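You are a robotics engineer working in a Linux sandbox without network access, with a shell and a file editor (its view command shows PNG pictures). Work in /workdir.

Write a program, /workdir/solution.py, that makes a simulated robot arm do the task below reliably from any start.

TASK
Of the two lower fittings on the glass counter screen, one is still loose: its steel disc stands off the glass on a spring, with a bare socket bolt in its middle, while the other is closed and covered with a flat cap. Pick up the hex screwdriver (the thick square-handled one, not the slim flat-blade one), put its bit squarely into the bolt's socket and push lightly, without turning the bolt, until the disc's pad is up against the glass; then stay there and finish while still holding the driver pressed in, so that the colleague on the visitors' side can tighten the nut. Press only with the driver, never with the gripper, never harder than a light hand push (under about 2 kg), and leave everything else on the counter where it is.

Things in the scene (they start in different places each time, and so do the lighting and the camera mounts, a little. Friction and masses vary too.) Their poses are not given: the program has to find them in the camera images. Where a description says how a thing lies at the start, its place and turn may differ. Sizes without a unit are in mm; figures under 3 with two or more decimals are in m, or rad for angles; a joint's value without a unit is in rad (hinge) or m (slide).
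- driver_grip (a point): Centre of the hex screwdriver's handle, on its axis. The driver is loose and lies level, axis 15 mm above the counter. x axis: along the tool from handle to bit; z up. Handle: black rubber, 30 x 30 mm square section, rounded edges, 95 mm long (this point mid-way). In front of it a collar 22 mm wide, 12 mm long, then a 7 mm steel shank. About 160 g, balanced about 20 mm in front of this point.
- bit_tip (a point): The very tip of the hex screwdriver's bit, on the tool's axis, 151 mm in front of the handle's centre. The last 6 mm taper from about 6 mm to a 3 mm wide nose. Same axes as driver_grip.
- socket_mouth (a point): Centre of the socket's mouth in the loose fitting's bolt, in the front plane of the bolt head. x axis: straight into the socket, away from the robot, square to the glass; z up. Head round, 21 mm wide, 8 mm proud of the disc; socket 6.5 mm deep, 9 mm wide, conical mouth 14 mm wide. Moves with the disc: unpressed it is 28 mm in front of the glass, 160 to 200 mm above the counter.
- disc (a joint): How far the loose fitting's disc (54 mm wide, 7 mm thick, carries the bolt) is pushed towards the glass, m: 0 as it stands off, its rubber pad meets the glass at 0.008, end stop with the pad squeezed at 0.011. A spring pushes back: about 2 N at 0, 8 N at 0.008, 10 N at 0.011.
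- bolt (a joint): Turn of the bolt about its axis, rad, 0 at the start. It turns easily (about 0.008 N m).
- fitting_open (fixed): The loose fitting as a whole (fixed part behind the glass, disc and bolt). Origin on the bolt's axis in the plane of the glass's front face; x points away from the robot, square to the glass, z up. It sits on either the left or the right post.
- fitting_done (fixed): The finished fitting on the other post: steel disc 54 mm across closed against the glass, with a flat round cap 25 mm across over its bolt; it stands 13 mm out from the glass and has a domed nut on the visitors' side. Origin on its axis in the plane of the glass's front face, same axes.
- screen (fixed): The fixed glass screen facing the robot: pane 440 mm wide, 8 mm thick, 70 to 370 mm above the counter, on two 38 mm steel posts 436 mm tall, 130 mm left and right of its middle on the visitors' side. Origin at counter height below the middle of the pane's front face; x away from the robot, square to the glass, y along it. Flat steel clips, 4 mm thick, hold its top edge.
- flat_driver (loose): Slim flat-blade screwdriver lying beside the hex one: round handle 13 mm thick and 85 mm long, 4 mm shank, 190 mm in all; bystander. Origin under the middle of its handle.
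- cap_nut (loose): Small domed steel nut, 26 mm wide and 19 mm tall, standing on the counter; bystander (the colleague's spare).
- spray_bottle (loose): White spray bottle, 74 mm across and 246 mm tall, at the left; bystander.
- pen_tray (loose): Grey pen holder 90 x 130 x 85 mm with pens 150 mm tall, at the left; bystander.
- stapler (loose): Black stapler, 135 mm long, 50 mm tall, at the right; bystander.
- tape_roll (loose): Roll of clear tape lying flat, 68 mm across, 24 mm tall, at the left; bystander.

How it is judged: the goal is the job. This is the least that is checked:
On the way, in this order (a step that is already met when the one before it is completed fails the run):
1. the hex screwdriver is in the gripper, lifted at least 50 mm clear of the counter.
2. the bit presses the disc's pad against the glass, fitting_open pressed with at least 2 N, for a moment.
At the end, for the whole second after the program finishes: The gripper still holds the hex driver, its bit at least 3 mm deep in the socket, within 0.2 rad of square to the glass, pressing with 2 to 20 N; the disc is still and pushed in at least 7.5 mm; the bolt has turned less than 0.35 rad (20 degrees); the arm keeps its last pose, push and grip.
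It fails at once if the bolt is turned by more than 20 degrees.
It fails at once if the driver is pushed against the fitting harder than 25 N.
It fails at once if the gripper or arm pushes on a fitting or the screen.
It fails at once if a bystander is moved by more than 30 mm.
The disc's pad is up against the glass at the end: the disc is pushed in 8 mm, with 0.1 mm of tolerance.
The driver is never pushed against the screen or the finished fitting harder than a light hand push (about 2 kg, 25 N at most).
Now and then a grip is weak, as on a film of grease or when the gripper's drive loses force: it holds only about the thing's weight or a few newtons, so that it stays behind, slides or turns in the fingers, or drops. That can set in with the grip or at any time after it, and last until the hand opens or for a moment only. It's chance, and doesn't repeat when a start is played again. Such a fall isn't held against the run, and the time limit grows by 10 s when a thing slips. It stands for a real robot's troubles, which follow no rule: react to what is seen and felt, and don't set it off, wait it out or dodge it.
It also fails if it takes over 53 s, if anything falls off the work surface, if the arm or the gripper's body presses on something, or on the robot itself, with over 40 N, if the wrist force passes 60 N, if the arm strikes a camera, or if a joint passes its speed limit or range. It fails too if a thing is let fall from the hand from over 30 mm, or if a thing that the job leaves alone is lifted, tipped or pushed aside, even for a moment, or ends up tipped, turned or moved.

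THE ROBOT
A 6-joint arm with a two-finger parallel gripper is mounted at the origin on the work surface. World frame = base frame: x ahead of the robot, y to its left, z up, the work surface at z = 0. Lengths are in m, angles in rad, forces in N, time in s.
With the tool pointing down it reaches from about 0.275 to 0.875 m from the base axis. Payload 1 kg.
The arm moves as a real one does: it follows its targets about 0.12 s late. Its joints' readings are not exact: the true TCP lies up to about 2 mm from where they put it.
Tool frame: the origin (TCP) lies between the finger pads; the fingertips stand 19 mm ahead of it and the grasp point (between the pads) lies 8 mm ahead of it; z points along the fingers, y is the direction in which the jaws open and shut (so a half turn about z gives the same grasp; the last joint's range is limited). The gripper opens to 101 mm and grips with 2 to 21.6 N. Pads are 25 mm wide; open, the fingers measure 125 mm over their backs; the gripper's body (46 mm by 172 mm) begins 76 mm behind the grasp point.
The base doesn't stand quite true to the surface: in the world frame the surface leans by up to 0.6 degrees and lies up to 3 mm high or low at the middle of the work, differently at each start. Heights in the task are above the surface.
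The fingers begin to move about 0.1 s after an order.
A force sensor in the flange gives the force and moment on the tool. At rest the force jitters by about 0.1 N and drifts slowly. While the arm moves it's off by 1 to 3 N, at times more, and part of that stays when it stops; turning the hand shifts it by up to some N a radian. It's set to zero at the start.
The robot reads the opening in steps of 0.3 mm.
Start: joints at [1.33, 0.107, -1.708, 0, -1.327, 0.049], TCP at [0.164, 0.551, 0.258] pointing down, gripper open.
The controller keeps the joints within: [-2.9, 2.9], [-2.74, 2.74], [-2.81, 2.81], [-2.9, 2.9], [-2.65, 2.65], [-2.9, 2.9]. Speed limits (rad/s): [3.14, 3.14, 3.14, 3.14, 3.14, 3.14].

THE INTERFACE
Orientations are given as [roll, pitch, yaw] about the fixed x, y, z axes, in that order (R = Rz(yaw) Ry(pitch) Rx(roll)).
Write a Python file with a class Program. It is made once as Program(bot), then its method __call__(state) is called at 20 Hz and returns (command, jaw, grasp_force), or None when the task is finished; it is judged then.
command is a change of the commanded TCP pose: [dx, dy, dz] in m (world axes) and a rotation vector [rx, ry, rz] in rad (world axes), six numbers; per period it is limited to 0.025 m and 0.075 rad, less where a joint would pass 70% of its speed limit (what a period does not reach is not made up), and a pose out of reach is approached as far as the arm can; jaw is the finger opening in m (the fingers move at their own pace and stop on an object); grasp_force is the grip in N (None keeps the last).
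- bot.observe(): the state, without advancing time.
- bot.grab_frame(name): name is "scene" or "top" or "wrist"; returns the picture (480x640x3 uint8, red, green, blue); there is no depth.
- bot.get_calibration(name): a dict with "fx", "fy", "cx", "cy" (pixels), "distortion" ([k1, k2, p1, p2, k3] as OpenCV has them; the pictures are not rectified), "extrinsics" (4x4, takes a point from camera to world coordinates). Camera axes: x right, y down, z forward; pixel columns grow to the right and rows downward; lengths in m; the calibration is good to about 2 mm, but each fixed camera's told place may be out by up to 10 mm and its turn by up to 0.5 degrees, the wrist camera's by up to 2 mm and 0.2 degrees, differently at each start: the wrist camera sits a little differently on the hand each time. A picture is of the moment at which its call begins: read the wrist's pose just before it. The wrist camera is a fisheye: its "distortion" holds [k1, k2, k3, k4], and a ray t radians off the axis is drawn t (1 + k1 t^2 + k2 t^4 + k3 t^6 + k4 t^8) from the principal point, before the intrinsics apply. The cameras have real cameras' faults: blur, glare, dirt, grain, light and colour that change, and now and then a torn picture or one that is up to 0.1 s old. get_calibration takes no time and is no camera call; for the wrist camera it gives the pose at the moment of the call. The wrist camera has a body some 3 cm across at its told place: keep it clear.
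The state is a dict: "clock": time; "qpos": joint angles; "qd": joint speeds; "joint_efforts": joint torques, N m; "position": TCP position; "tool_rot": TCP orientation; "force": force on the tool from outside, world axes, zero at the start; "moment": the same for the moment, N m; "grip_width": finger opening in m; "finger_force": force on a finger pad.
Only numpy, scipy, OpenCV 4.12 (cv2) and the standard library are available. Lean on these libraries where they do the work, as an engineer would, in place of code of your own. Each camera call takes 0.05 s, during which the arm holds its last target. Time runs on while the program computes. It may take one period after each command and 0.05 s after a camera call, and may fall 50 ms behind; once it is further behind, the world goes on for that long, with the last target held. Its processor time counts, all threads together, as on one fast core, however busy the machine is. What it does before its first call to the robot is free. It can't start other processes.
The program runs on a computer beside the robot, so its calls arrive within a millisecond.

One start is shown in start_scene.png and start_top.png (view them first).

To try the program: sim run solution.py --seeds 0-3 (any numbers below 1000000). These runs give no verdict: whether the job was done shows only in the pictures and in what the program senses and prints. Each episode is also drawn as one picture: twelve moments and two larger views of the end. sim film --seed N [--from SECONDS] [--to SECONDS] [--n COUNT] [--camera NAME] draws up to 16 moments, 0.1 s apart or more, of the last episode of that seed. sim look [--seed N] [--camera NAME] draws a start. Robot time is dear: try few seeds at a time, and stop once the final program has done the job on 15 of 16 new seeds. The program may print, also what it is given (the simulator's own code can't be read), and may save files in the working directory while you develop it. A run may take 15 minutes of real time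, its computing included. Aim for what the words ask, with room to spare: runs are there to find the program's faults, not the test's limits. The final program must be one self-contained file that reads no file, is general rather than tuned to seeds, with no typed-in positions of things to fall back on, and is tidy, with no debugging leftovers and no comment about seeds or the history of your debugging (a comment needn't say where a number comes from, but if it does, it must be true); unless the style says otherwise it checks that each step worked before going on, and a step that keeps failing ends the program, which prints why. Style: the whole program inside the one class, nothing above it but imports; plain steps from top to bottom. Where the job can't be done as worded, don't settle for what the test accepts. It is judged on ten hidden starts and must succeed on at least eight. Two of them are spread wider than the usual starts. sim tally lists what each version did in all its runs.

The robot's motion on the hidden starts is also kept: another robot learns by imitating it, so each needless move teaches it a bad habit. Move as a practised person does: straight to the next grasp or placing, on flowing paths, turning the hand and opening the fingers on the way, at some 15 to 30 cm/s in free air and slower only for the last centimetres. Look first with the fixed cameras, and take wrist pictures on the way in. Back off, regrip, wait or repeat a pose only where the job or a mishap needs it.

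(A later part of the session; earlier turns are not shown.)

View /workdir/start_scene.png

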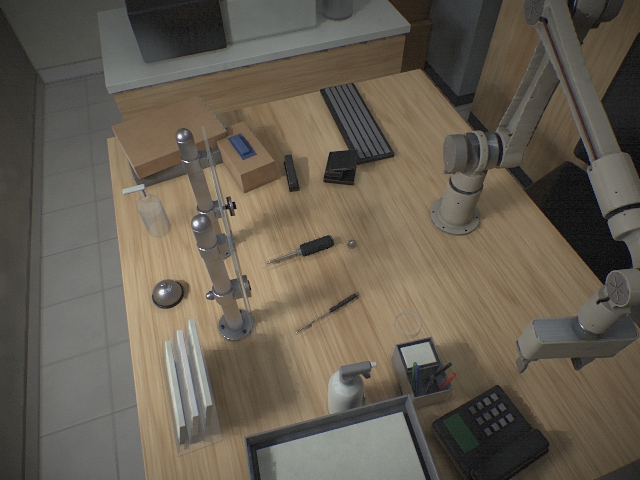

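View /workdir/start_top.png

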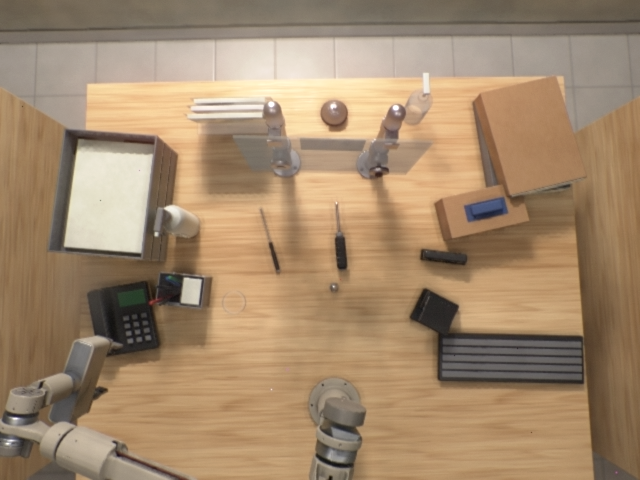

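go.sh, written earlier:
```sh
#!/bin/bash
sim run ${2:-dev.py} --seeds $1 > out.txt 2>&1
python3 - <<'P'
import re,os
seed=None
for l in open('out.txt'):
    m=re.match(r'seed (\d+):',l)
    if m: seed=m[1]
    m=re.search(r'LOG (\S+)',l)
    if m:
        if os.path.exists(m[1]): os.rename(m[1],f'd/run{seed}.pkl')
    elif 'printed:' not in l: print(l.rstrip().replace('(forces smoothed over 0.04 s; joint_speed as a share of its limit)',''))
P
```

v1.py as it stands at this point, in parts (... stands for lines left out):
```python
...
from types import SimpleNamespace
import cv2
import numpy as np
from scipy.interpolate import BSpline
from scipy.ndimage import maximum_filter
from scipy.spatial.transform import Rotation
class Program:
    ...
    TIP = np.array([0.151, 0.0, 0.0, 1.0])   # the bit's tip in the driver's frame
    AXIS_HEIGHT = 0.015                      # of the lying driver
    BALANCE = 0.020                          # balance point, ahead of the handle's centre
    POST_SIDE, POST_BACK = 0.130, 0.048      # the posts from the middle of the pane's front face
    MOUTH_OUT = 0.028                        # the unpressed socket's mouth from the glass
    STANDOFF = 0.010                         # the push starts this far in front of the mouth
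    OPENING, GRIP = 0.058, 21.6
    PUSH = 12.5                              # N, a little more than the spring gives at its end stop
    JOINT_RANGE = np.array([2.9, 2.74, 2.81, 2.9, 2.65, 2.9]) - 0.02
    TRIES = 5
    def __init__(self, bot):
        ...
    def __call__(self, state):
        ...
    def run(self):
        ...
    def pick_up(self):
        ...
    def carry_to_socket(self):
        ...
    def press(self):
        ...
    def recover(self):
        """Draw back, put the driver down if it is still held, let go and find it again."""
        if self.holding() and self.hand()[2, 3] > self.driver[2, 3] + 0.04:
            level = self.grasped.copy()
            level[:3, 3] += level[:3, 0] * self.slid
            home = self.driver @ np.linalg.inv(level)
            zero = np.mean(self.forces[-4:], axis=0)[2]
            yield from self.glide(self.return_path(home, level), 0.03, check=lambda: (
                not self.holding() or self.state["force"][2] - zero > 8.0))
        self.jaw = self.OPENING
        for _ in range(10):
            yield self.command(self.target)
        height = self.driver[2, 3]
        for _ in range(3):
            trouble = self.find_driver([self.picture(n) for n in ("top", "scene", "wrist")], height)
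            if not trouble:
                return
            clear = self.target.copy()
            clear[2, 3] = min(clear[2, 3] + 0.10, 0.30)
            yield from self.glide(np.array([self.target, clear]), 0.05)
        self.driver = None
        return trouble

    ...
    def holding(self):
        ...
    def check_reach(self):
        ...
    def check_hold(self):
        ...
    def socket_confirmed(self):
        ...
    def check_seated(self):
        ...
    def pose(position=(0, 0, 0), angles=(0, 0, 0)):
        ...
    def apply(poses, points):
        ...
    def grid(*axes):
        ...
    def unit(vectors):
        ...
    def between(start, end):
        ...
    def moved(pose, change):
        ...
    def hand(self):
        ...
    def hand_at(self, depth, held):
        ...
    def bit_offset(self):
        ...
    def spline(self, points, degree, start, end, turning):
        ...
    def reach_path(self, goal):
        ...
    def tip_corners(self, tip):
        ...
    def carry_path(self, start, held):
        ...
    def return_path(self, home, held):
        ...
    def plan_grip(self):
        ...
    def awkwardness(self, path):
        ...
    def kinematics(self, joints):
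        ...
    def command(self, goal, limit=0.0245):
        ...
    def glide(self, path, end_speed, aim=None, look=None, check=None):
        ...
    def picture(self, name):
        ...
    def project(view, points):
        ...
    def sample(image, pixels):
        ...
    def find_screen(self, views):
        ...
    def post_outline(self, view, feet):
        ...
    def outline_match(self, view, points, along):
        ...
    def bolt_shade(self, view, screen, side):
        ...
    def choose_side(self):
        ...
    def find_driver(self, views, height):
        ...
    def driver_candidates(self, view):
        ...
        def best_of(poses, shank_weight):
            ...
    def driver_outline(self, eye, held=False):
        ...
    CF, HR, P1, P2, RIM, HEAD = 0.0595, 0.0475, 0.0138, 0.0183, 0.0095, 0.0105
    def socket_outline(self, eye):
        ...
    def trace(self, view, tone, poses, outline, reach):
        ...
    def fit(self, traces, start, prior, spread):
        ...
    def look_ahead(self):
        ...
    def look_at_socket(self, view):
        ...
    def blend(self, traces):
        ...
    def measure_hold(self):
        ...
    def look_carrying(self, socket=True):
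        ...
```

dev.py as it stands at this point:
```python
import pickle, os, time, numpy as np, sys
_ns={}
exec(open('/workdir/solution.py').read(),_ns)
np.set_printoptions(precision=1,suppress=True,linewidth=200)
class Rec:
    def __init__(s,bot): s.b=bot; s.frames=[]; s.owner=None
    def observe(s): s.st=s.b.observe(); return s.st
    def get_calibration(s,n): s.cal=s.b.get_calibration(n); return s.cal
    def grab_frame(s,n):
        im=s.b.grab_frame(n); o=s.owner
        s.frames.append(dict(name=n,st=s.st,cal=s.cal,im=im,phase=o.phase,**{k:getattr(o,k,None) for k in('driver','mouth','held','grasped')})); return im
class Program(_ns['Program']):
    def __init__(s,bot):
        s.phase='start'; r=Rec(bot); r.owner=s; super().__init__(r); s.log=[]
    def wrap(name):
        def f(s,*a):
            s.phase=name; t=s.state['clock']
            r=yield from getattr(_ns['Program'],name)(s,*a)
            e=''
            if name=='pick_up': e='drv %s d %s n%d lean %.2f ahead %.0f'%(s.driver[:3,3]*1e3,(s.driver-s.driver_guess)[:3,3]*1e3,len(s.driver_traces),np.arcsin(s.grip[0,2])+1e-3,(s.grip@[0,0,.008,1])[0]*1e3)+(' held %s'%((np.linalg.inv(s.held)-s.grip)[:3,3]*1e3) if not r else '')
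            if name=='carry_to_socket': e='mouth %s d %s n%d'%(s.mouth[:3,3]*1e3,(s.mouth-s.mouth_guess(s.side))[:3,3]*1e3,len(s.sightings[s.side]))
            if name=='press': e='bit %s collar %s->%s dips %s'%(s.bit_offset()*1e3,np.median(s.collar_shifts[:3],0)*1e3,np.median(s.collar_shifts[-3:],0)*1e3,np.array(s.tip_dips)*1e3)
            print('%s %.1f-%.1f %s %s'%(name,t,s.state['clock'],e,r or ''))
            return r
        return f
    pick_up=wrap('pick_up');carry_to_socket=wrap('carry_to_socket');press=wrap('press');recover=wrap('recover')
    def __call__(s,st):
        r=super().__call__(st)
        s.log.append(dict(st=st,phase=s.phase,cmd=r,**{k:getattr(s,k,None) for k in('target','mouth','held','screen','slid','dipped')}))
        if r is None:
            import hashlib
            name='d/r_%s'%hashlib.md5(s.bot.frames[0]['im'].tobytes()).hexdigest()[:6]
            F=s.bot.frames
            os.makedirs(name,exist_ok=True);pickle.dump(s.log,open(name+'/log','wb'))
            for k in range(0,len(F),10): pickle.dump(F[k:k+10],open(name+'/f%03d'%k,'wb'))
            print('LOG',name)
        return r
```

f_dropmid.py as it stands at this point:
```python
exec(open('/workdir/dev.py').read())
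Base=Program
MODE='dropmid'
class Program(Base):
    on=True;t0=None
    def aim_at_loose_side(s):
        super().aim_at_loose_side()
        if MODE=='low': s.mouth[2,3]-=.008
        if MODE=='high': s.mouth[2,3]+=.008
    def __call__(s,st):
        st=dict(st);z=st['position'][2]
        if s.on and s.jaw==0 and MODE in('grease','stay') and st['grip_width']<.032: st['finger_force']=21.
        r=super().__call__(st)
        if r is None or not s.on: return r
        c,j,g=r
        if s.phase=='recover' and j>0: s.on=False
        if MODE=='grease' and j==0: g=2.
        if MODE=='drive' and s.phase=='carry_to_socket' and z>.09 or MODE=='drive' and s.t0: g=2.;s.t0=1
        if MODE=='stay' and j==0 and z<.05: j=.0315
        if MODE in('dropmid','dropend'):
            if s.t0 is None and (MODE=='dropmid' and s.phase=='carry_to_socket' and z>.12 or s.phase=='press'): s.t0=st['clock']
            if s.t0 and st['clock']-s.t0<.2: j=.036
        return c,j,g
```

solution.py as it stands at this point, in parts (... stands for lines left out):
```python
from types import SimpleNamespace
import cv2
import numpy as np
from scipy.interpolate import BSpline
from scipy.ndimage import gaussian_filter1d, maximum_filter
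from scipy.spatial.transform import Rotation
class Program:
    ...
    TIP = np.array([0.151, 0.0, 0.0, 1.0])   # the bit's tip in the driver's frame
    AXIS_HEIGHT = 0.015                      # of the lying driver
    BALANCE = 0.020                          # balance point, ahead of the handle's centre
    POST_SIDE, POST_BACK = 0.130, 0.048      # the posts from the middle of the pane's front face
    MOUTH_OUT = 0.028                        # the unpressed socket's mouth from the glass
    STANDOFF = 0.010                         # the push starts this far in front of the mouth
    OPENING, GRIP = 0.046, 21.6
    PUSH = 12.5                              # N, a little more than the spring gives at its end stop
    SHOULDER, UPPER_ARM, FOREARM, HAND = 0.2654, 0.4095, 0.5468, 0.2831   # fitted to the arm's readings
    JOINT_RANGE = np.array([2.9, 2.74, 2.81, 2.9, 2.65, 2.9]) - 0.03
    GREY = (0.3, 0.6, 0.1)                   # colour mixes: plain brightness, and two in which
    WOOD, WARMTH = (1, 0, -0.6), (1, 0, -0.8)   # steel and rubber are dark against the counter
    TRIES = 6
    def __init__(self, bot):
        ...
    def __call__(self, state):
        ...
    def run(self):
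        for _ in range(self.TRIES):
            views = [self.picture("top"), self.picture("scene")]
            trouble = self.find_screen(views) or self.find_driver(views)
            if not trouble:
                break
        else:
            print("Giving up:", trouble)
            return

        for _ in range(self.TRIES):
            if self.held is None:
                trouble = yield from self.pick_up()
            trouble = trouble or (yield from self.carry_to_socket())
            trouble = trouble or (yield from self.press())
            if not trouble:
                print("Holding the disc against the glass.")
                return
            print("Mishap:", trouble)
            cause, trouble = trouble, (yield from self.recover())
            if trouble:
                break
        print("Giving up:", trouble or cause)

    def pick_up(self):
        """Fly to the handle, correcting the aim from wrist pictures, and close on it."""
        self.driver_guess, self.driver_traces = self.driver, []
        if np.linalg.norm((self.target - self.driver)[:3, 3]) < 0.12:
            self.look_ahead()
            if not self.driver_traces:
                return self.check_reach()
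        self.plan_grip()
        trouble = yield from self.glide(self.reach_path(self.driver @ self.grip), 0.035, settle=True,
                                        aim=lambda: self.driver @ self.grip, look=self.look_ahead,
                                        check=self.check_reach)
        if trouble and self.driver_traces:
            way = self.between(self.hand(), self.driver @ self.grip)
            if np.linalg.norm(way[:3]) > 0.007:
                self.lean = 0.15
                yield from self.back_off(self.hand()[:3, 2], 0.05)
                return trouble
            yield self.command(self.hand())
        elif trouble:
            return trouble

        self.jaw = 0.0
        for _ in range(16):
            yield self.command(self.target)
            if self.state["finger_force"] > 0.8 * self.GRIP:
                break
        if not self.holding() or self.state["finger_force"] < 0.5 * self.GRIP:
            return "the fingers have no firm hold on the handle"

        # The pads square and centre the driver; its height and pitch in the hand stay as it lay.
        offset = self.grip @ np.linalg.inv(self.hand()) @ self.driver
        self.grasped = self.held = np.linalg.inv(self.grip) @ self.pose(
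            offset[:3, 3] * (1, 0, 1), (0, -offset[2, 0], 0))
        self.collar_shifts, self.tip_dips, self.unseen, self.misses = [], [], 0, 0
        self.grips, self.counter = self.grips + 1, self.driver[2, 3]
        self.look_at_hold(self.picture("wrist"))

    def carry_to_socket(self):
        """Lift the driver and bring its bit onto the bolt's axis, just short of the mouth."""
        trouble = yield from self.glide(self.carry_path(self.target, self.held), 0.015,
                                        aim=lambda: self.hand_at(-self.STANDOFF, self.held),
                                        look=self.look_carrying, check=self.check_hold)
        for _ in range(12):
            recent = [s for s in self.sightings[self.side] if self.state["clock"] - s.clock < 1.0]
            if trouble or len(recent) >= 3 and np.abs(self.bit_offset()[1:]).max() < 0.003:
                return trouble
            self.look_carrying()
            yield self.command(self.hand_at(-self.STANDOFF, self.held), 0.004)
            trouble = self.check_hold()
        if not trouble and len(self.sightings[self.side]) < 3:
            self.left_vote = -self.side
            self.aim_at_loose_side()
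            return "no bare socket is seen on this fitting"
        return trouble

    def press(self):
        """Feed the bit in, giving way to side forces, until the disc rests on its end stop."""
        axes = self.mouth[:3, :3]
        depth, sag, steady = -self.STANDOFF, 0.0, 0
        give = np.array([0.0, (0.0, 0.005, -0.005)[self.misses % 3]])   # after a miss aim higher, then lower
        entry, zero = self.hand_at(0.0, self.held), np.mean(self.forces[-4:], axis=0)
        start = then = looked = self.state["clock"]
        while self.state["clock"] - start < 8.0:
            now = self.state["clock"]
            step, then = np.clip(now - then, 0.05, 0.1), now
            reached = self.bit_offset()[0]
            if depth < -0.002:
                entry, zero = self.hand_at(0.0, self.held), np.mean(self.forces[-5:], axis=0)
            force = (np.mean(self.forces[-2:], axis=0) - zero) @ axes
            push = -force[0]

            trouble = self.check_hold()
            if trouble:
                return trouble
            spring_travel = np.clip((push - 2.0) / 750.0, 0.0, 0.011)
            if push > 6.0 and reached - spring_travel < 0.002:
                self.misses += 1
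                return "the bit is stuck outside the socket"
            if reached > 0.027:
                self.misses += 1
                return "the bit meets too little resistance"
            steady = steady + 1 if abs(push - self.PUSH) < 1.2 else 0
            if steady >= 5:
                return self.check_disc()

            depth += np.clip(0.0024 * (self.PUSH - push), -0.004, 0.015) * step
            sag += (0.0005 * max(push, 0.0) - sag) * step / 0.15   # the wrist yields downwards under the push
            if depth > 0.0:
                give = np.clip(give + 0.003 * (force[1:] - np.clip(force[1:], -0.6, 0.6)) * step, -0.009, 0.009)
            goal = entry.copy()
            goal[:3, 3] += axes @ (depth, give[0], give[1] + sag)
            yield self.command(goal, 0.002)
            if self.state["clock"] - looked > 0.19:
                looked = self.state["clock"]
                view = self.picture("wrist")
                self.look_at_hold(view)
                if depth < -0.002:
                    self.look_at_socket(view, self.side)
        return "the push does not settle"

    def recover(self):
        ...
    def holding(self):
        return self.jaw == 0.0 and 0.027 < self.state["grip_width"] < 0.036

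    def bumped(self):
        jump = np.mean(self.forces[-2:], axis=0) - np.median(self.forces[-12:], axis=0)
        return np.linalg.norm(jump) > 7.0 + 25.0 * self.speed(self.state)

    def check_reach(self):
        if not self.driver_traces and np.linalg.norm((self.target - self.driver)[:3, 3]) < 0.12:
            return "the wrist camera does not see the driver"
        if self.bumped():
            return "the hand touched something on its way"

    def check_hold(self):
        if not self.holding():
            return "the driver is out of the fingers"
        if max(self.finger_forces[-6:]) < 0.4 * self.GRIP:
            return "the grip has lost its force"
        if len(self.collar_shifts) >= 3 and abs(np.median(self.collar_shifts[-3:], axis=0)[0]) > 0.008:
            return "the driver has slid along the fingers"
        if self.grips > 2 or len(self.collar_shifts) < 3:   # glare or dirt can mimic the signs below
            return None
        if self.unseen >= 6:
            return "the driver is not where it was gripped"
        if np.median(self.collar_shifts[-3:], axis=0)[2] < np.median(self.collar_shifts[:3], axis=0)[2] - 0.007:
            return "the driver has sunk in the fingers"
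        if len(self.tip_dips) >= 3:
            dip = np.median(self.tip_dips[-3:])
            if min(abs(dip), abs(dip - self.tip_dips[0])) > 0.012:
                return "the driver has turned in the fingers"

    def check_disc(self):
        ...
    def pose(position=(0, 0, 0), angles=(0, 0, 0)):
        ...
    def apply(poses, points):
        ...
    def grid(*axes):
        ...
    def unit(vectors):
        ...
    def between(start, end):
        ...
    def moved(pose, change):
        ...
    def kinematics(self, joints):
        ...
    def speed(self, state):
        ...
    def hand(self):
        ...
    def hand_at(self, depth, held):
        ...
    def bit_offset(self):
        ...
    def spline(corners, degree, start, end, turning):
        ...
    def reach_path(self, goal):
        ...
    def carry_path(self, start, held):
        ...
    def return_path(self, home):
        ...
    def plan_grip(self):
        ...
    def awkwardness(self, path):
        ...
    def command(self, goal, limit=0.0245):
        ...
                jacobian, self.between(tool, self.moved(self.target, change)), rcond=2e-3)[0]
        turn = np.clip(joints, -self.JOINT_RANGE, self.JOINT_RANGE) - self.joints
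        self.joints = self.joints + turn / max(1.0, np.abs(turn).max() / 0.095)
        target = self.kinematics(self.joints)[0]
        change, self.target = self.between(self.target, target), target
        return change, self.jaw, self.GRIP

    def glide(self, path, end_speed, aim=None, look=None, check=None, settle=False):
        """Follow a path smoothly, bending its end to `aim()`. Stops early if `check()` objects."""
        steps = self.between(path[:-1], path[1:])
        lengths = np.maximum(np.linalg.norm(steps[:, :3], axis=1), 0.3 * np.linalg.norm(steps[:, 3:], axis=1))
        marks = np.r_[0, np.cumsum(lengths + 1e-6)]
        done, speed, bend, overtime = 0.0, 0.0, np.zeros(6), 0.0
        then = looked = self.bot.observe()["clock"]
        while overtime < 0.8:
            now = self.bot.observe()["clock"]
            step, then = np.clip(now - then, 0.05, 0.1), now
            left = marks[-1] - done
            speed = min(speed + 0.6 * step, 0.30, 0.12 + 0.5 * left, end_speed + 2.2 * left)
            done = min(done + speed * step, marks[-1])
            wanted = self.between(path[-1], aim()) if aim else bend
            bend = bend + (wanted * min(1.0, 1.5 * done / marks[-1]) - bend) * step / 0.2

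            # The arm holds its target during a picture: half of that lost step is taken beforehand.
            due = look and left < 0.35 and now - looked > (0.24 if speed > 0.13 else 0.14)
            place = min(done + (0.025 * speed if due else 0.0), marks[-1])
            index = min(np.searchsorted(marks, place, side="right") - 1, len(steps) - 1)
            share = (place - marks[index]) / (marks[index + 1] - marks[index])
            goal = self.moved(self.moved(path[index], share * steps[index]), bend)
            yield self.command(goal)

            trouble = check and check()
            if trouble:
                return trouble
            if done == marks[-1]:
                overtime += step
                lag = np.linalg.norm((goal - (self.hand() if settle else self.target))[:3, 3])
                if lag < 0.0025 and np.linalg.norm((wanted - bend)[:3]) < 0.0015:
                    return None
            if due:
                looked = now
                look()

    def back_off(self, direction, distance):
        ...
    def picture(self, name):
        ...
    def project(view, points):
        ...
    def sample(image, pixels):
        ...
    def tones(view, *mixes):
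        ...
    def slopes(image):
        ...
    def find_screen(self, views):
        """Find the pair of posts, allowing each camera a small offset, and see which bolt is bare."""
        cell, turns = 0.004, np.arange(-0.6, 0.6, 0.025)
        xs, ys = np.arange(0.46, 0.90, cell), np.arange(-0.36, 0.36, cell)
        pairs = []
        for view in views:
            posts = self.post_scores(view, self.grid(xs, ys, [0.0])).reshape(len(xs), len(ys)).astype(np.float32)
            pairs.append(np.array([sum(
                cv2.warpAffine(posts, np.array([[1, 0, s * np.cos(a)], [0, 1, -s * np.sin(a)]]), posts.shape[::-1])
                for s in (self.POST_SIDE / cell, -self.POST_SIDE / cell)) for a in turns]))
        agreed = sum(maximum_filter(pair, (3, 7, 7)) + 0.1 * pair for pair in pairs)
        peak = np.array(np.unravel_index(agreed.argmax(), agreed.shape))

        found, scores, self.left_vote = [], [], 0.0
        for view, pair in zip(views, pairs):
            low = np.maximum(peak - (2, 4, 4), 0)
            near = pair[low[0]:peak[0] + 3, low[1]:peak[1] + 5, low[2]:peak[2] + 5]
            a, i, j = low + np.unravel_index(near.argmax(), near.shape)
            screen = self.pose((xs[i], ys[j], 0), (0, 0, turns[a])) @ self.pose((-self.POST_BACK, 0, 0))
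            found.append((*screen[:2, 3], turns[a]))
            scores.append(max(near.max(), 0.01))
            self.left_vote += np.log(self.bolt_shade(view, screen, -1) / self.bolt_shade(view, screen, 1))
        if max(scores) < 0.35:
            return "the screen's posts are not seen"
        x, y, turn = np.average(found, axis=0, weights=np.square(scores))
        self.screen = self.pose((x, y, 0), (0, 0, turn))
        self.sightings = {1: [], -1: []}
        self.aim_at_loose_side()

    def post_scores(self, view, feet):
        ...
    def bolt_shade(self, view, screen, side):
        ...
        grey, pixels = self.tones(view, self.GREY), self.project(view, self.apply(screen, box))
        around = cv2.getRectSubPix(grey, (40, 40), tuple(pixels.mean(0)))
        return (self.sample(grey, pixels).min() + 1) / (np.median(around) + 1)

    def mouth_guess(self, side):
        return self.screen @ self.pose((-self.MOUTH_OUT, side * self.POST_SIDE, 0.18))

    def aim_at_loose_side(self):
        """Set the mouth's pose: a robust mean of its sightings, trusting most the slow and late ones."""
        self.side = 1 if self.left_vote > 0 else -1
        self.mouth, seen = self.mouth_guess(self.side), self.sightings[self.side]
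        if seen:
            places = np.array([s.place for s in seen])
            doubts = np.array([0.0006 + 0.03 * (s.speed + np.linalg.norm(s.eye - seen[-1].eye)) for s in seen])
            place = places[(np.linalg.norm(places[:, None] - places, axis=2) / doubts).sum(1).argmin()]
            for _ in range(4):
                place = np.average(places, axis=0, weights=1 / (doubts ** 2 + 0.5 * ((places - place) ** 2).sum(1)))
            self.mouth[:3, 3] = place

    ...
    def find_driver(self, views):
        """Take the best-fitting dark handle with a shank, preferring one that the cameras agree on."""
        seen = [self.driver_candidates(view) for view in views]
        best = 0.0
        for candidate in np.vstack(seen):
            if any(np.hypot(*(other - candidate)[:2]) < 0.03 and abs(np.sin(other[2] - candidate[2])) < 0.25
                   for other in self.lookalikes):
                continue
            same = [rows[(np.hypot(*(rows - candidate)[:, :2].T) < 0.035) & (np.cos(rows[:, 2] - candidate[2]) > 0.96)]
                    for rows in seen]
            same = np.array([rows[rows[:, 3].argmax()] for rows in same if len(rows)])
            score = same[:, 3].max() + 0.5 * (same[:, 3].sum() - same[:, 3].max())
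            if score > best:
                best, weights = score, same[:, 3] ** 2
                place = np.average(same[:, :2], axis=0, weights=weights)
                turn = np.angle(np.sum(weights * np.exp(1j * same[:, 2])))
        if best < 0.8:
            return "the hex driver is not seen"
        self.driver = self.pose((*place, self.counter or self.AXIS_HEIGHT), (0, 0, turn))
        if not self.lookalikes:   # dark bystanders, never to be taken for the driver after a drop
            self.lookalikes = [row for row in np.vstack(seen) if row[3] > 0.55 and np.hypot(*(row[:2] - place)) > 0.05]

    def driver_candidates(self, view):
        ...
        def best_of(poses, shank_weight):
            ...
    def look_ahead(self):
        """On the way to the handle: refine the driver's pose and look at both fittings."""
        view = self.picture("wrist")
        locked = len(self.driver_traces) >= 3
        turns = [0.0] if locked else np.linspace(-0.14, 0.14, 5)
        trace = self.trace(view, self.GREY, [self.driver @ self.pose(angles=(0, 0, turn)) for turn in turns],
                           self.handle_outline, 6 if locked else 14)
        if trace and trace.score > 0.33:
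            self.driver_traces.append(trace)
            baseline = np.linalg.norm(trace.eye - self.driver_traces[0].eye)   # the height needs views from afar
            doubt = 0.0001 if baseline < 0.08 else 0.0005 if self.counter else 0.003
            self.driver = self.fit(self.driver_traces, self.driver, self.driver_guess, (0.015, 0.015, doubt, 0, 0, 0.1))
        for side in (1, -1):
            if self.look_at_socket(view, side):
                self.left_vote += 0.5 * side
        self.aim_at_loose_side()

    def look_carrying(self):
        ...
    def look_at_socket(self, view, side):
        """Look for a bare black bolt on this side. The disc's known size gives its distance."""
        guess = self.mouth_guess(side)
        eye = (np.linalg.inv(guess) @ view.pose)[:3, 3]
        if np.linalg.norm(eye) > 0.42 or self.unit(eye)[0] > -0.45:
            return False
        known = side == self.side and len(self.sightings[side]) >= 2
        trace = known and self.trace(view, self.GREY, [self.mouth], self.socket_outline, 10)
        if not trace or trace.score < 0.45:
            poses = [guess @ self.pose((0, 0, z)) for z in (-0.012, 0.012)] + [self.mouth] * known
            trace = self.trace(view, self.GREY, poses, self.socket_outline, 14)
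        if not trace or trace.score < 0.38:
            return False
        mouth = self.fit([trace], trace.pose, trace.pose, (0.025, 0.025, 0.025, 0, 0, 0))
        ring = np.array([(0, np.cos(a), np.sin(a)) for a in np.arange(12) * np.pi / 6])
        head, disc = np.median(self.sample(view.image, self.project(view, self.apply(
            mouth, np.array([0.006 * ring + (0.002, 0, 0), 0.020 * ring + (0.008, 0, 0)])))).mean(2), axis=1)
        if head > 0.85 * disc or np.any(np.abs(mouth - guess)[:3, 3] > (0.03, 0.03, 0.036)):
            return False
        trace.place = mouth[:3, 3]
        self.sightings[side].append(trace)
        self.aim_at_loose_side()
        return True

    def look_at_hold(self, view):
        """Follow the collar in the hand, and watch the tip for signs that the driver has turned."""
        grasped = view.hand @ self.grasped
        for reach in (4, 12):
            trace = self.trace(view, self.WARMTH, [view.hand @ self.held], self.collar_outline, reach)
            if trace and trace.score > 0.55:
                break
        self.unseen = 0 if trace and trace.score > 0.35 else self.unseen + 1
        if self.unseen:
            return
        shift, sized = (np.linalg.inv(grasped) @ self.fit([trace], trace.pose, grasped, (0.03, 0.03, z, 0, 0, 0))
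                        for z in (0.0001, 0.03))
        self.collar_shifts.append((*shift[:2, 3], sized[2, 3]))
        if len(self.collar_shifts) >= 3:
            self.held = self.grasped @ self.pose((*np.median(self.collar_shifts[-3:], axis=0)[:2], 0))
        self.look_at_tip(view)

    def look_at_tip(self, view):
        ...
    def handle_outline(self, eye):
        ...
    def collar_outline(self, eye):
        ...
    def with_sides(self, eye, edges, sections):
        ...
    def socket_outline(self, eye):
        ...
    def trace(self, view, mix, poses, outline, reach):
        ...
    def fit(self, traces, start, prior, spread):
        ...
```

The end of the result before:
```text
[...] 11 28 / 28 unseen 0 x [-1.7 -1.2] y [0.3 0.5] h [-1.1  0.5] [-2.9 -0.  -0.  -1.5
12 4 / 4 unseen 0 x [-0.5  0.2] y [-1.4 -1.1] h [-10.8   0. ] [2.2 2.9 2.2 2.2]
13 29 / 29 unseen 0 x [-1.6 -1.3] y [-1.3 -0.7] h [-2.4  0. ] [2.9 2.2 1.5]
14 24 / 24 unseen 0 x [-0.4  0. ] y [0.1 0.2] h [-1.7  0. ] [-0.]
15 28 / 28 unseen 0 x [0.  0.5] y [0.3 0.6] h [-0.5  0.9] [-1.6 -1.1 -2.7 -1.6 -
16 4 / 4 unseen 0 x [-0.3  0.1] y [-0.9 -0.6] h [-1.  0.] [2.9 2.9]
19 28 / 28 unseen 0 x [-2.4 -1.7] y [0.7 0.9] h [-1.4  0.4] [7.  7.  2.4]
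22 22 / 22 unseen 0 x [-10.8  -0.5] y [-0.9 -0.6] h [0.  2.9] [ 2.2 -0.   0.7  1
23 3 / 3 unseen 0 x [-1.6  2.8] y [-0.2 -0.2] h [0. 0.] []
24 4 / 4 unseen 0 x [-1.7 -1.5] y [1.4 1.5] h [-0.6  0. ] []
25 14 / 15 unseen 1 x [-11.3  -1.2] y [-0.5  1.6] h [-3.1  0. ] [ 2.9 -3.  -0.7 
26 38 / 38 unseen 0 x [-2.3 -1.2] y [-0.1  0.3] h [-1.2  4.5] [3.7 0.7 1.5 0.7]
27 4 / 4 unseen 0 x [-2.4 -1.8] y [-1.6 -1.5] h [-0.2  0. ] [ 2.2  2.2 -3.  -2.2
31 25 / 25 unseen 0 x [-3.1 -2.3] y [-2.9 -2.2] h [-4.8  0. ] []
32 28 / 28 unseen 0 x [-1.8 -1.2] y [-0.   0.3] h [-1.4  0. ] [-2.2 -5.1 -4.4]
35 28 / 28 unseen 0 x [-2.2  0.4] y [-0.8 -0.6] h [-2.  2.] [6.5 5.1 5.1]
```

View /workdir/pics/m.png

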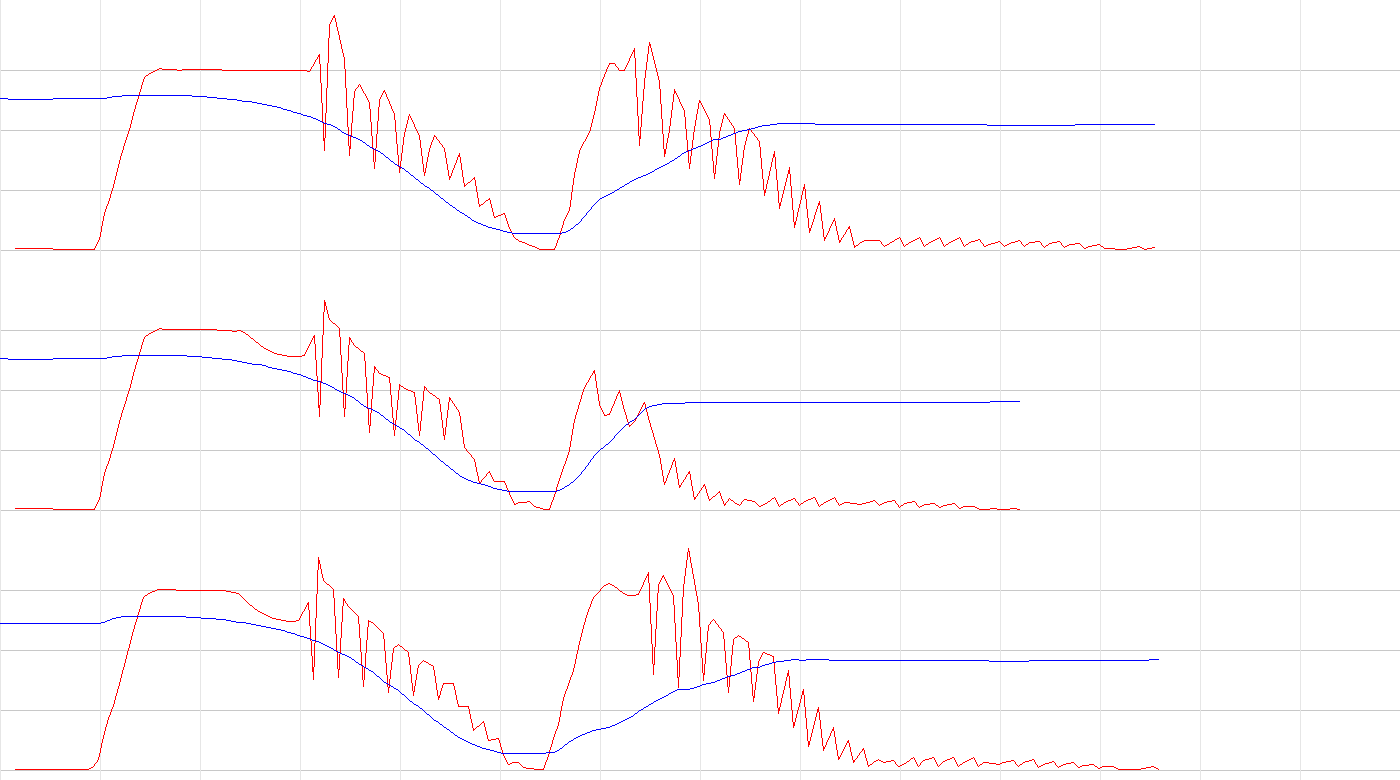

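```bash
cd /workdir; python3 - <<'E'
s=open('solution.py').read()
def rep(a,b):
    global s
    assert a in s,a
    s=s.replace(a,b)
rep("""        for side in (1, -1):
            if self.look_at_socket(view, side):
                self.left_vote += 0.5 * side
        self.aim_at_loose_side()
""","""        for side in (1, -1):
            self.look_at_socket(view, side)
        if len(self.sightings[-self.side]) >= len(self.sightings[self.side]) + 4:
            self.aim_at(-self.side)
""")
rep("""            self.left_vote = -self.side
            self.aim_at_loose_side()
""","""            self.aim_at(-self.side)
""")
rep("found, scores, self.left_vote =","found, scores, left_darker =");rep("self.left_vote += np.log","left_darker += np.log")
rep("""        self.sightings = {1: [], -1: []}
        self.aim_at_loose_side()""","""        self.sightings = {1: [], -1: []}   # of a bare bolt, on the left and on the right
        self.aim_at(1 if left_darker > 0 else -1)""")
rep("def aim_at_loose_side(self):","def aim_at(self, side):")
rep("""        self.side = 1 if self.left_vote > 0 else -1
        self.mouth, seen = self.mouth_guess(self.side), self.sightings[self.side]
""","""        self.side, self.mouth, seen = side, self.mouth_guess(side), self.sightings[side]
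""")
rep("""        self.aim_at_loose_side()
        return True
""","""        self.aim_at(self.side)
""")
s=s.replace("            return False\n","            return\n")
rep("""due = look and left < 0.35 and now - looked > (0.24 if speed > 0.13 else 0.14)""","""due = look and left < look_within and now - looked > (0.29 if speed > 0.14 else 0.14)""")
rep("look=None, check=None, settle=False):","look=None, look_within=0.0, check=None, settle=False):")
rep("""look=self.look_ahead,
                                        check""","""look=self.look_ahead,
                                        look_within=0.28, check""")
rep("look=self.look_carrying, check","look=self.look_carrying, look_within=0.18, check")
rep("""        if np.linalg.norm((self.target - self.driver)[:3, 3]) < 0.12:
            self.look_ahead()
            if not self.driver_traces:
                return self.check_reach()
""","""        for _ in range(3):
            if self.blind_nearby():
                self.look_ahead()
        if self.blind_nearby():
            return self.check_reach()
""")
rep("""    def check_reach(self):
        if not self.driver_traces and np.linalg.norm((self.target - self.driver)[:3, 3]) < 0.12:
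""","""    def blind_nearby(self):
        return not self.driver_traces and np.linalg.norm((self.target - self.driver)[:3, 3]) < 0.09

    def check_reach(self):
        if self.blind_nearby():
""")
rep("self.collar_shifts, self.tip_dips, self.unseen, self.misses = [], [], 0, 0","self.collar_shifts, self.collar_heights, self.tip_dips, self.unseen, self.misses = [], [], [], 0, 0")
rep("""        if np.median(self.collar_shifts[-3:], axis=0)[2] < np.median(self.collar_shifts[:3], axis=0)[2] - 0.007:
""","""        heights = self.collar_heights
        if len(heights) >= 6 and np.median(heights[-3:]) < np.median(heights[:3]) - 0.007:
""")
rep("""        self.collar_shifts.append((*shift[:2, 3], sized[2, 3]))
""","""        self.collar_shifts.append(shift[:2, 3])
        if grasped[2, 3] > self.driver[2, 3] + 0.06:   # clear of its shadow, the collar's size tells its height
            self.collar_heights.append(sized[2, 3])
""")
rep("np.median(self.collar_shifts[-3:], axis=0)[:2], 0","np.median(self.collar_shifts[-3:], axis=0), 0")
rep("row[3] > 0.55 and","row[3] > 0.3 and")
rep("""print("Holding the disc against the glass.")""","""print(f"Holding the disc against the glass with {self.push:.1f} N; the bit is "
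                      f"{1000 * self.bit_offset()[0]:.1f} mm past the socket's unpressed mouth.")""")
rep("            push = -force[0]\n","            self.push = push = -force[0]\n")
open('solution.py','w').write(s)
s=open('dev.py').read()
s=s.replace("            import hashlib\n","            import hashlib\n            s.phase='end';s.picture('scene')\n")
s=s.replace("            print('%s %.1f-%.1f","""            if name in('pick_up','carry_to_socket'):
                F=np.array([l['st']['force'] for l in s.log if l['st']['clock']>=t]+[s.state['force']]);e+=' jump %.1f'%max(np.linalg.norm(F[max(i-1,0):i+1].mean(0)-np.median(F[max(i-12,0):i+1],0)) for i in range(len(F)))
            print('%s %.1f-%.1f""")
open('dev.py','w').write(s)
import glob
for f in glob.glob('f_*.py'):
    t=open(f).read().replace("def aim_at_loose_side(s):","def aim_at(s,side):").replace("super().aim_at_loose_side()","super().aim_at(side)");open(f,'w').write(t)
open('f_side.py','w').write('''exec(open('/workdir/dev.py').read())
Base=Program
class Program(Base):
    def find_screen(s,v):
        r=super().find_screen(v);s.aim_at(-s.side);return r
''')
E
(./go.sh 24 f_dropmid.py; ./go.sh 12 f_side.py; ./go.sh 17,21,28,39,41,45,47)| grep -v drawn
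```

```text
seed 24: ran (19.21 s, 0.76 s of it while the program computed)
  peaks : {'wrist_N': 22.32, 'joint_speed': 0.46}
    pick_up 0.0-4.9 drv [444.7 -78.6  15.3] d [ 7.8 -8.1  0.3] n8 lean 0.40 ahead 20 held [0.5 0.  1. ] jump 2.7
    carry_to_socket 4.9-6.2 mouth [ 610.5 -101.4  200.2] d [ 6.1 -3.  20.2] n8 jump 2.0 the driver is out of the fingers
    Mishap: the driver is out of the fingers
    recover 6.2-6.7
    pick_up 6.7-10.4 drv [369.8 -18.   14.6] d [ 5.1 -1.9 -0.7] n7 lean 0.40 ahead 20 jump 16.6 the hand touched something on its way
    Mishap: the hand touched something on its way
    recover 10.4-10.4
    pick_up 10.4-12.3 drv [370.5 -17.6  14.6] d [0.7 0.5 0. ] n5 lean 0.15 ahead 20 jump 21.1 the hand touched something on its way
    Mishap: the hand touched something on its way
    recover 12.3-12.4
    pick_up 12.4-14.1 drv [372.4 -17.7  14.6] d [ 1.9 -0.1  0. ] n5 lean 0.15 ahead 20 jump 22.2 the hand touched something on its way
    Mishap: the hand touched something on its way
    recover 14.1-14.2
    pick_up 14.2-15.9 drv [374.5 -18.4  14.6] d [ 2.1 -0.7  0. ] n5 lean 0.15 ahead 20 jump 20.7 the hand touched something on its way
    Mishap: the hand touched something on its way
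    recover 15.9-16.0
    pick_up 16.0-17.7 drv [374.8 -18.5  14.6] d [ 0.3 -0.1 -0. ] n5 lean 0.15 ahead 20 jump 20.2 the hand touched something on its way
    Mishap: the hand touched something on its way
    recover 17.7-17.8
    Giving up: the hand touched something on its way
1 run
seed 12: ran (14.87 s, 0.53 s of it while the program computed)
  peaks : {'wrist_N': 11.62, 'joint_speed': 0.5}
    pick_up 0.0-4.1 drv [374.8 193.4  19.8] d [ -5.2 -10.2   4.8] n8 lean 0.40 ahead 20 held [0.3 0.  0.8] jump 2.7
    carry_to_socket 4.1-8.1 mouth [532.4 -29.4 180. ] d [0. 0. 0.] n0 jump 2.3 no bare socket is seen on this fitting
    Mishap: no bare socket is seen on this fitting
    recover 8.1-8.2
    carry_to_socket 8.2-10.4 mouth [533.  -28.9 194.9] d [ 0.6  0.5 14.9] n9 jump 2.1
    press 10.4-13.4 bit [16.6 -0.2 -1.1] collar [-0.5 -0.8]->[-0.6 -0.8] dips [2.9 2.2 2.9 2.2 2.2 2.2 2.2 2.2 2.2 2.2 2.2 2.2 2.2 2.2 2.2 2.9 1.5 2.2]
    Holding the disc against the glass with 11.9 N; the bit is 16.6 mm past the socket's unpressed mouth.
1 run
seed 17: ran (11.81 s, 0.56 s of it while the program computed)
  peaks : {'wrist_N': 12.24, 'joint_speed': 0.4}
    pick_up 0.0-5.3 drv [ 369.6 -202.    15.4] d [ 1.5 -6.5  0.4] n9 lean 0.40 ahead 20 held [0.2 0.  0.7] jump 2.7
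    carry_to_socket 5.3-7.4 mouth [ 533.4 -169.5  180.5] d [ 1.9 -5.4  0.5] n13 jump 2.3
    press 7.4-10.3 bit [17.5  0.5 -1.6] collar [-0.4 -0.1]->[-0.4  0. ] dips []
    Holding the disc against the glass with 11.4 N; the bit is 17.5 mm past the socket's unpressed mouth.
seed 21: ran (11.23 s, 0.58 s of it while the program computed)
  peaks : {'wrist_N': 12.15, 'joint_speed': 0.41}
    pick_up 0.0-4.1 drv [419.4 250.1  18. ] d [-0.4 -7.   3. ] n8 lean 0.40 ahead 20 held [ 0.5 -0.   0.8] jump 2.6
    carry_to_socket 4.1-6.8 mouth [640.  100.5 180.9] d [-3.9 -2.8  0.9] n16 jump 2.0
    press 6.8-9.7 bit [17.7 -0.5 -1.7] collar [-1.3 -0.6]->[-1.  -0.8] dips [3.6 4.4]
    Holding the disc against the glass with 11.7 N; the bit is 17.7 mm past the socket's unpressed mouth.
seed 28: ran (12.32 s, 0.53 s of it while the program computed)
  peaks : {'wrist_N': 12.22, 'joint_speed': 0.57}
    pick_up 0.0-5.0 drv [522.3 -79.3  19.4] d [ 8.9 -9.8  4.4] n8 lean 0.40 ahead 20 held [0.2 0.  0.7] jump 3.2
    carry_to_socket 5.0-7.9 mouth [674.4  88.4 203.9] d [ 2.9 -9.6 23.9] n12 jump 2.1
    press 7.9-10.8 bit [18.  -0.4 -1.3] collar [-1.8  0.5]->[-1.9  0.4] dips [5.1]
    Holding the disc against the glass with 11.5 N; the bit is 18.0 mm past the socket's unpressed mouth.
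seed 39: ran (11.76 s, 0.56 s of it while the program computed)
  peaks : {'wrist_N': 11.76, 'joint_speed': 0.53}
    pick_up 0.0-5.3 drv [428.6 -89.2  19.1] d [ 0.3 -6.4  4.1] n8 lean 0.40 ahead 20 held [0.4 0.  1.3] jump 3.1
    carry_to_socket 5.3-7.3 mouth [ 612.2 -152.8  169.8] d [ -4.2   1.2 -10.2] n16 jump 2.0
    press 7.3-10.3 bit [17.3  0.4 -2.2] collar [-0.8 -1.8]->[-0.8 -1.5] dips []
    Holding the disc against the glass with 11.3 N; the bit is 17.3 mm past the socket's unpressed mouth.
seed 41: ran (12.13 s, 0.48 s of it while the program computed)
  peaks : {'wrist_N': 11.87, 'joint_speed': 0.26}
    pick_up 0.0-5.2 drv [441.3 -48.3  23.4] d [ 8.4 -2.8  8.4] n8 lean 0.40 ahead 20 held [0.3 0.  0.9] jump 1.9
    carry_to_socket 5.2-7.7 mouth [582.  154.7 187.5] d [6.5 1.7 7.5] n14 jump 2.5
    press 7.7-10.6 bit [17.4 -0.5 -2.5] collar [-0.6 -0.9]->[-0.6 -0.8] dips [1.5]
    Holding the disc against the glass with 11.9 N; the bit is 17.4 mm past the socket's unpressed mouth.
seed 45: ran (12.17 s, 0.52 s of it while the program computed)
  peaks : {'wrist_N': 12.49, 'joint_speed': 0.43}
    pick_up 0.0-5.3 drv [ 445.6 -187.2   20.4] d [-0.4  8.2  5.4] n8 lean 0.40 ahead 20 held [ 0.2 -0.   0.8] jump 2.7
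    carry_to_socket 5.3-7.5 mouth [574.1 -61.1 196. ] d [-3.7  3.  16. ] n14 jump 2.5
    press 7.5-10.7 bit [18.2  0.2 -1.2] collar [-1.2 -1.2]->[-3.  -1.1] dips []
    Holding the disc against the glass with 11.4 N; the bit is 18.2 mm past the socket's unpressed mouth.
seed 47: ran (11.52 s, 0.47 s of it while the program computed)
  peaks : {'wrist_N': 12.12, 'joint_speed': 0.27}
    pick_up 0.0-4.6 drv [445.1  42.4  14. ] d [-2.3 -6.3 -1. ] n8 lean 0.40 ahead 20 held [0.6 0.  0.7] jump 2.0
    carry_to_socket 4.6-7.2 mouth [640.2 268.6 167.6] d [ -1.4  -2.  -12.4] n13 jump 1.6
    press 7.2-10.0 bit [16.4 -0.1 -2. ] collar [-1.6 -0.5]->[-1.8 -0.5] dips [-2.2]
    Holding the disc against the glass with 12.2 N; the bit is 16.4 mm past the socket's unpressed mouth.
7 run
```

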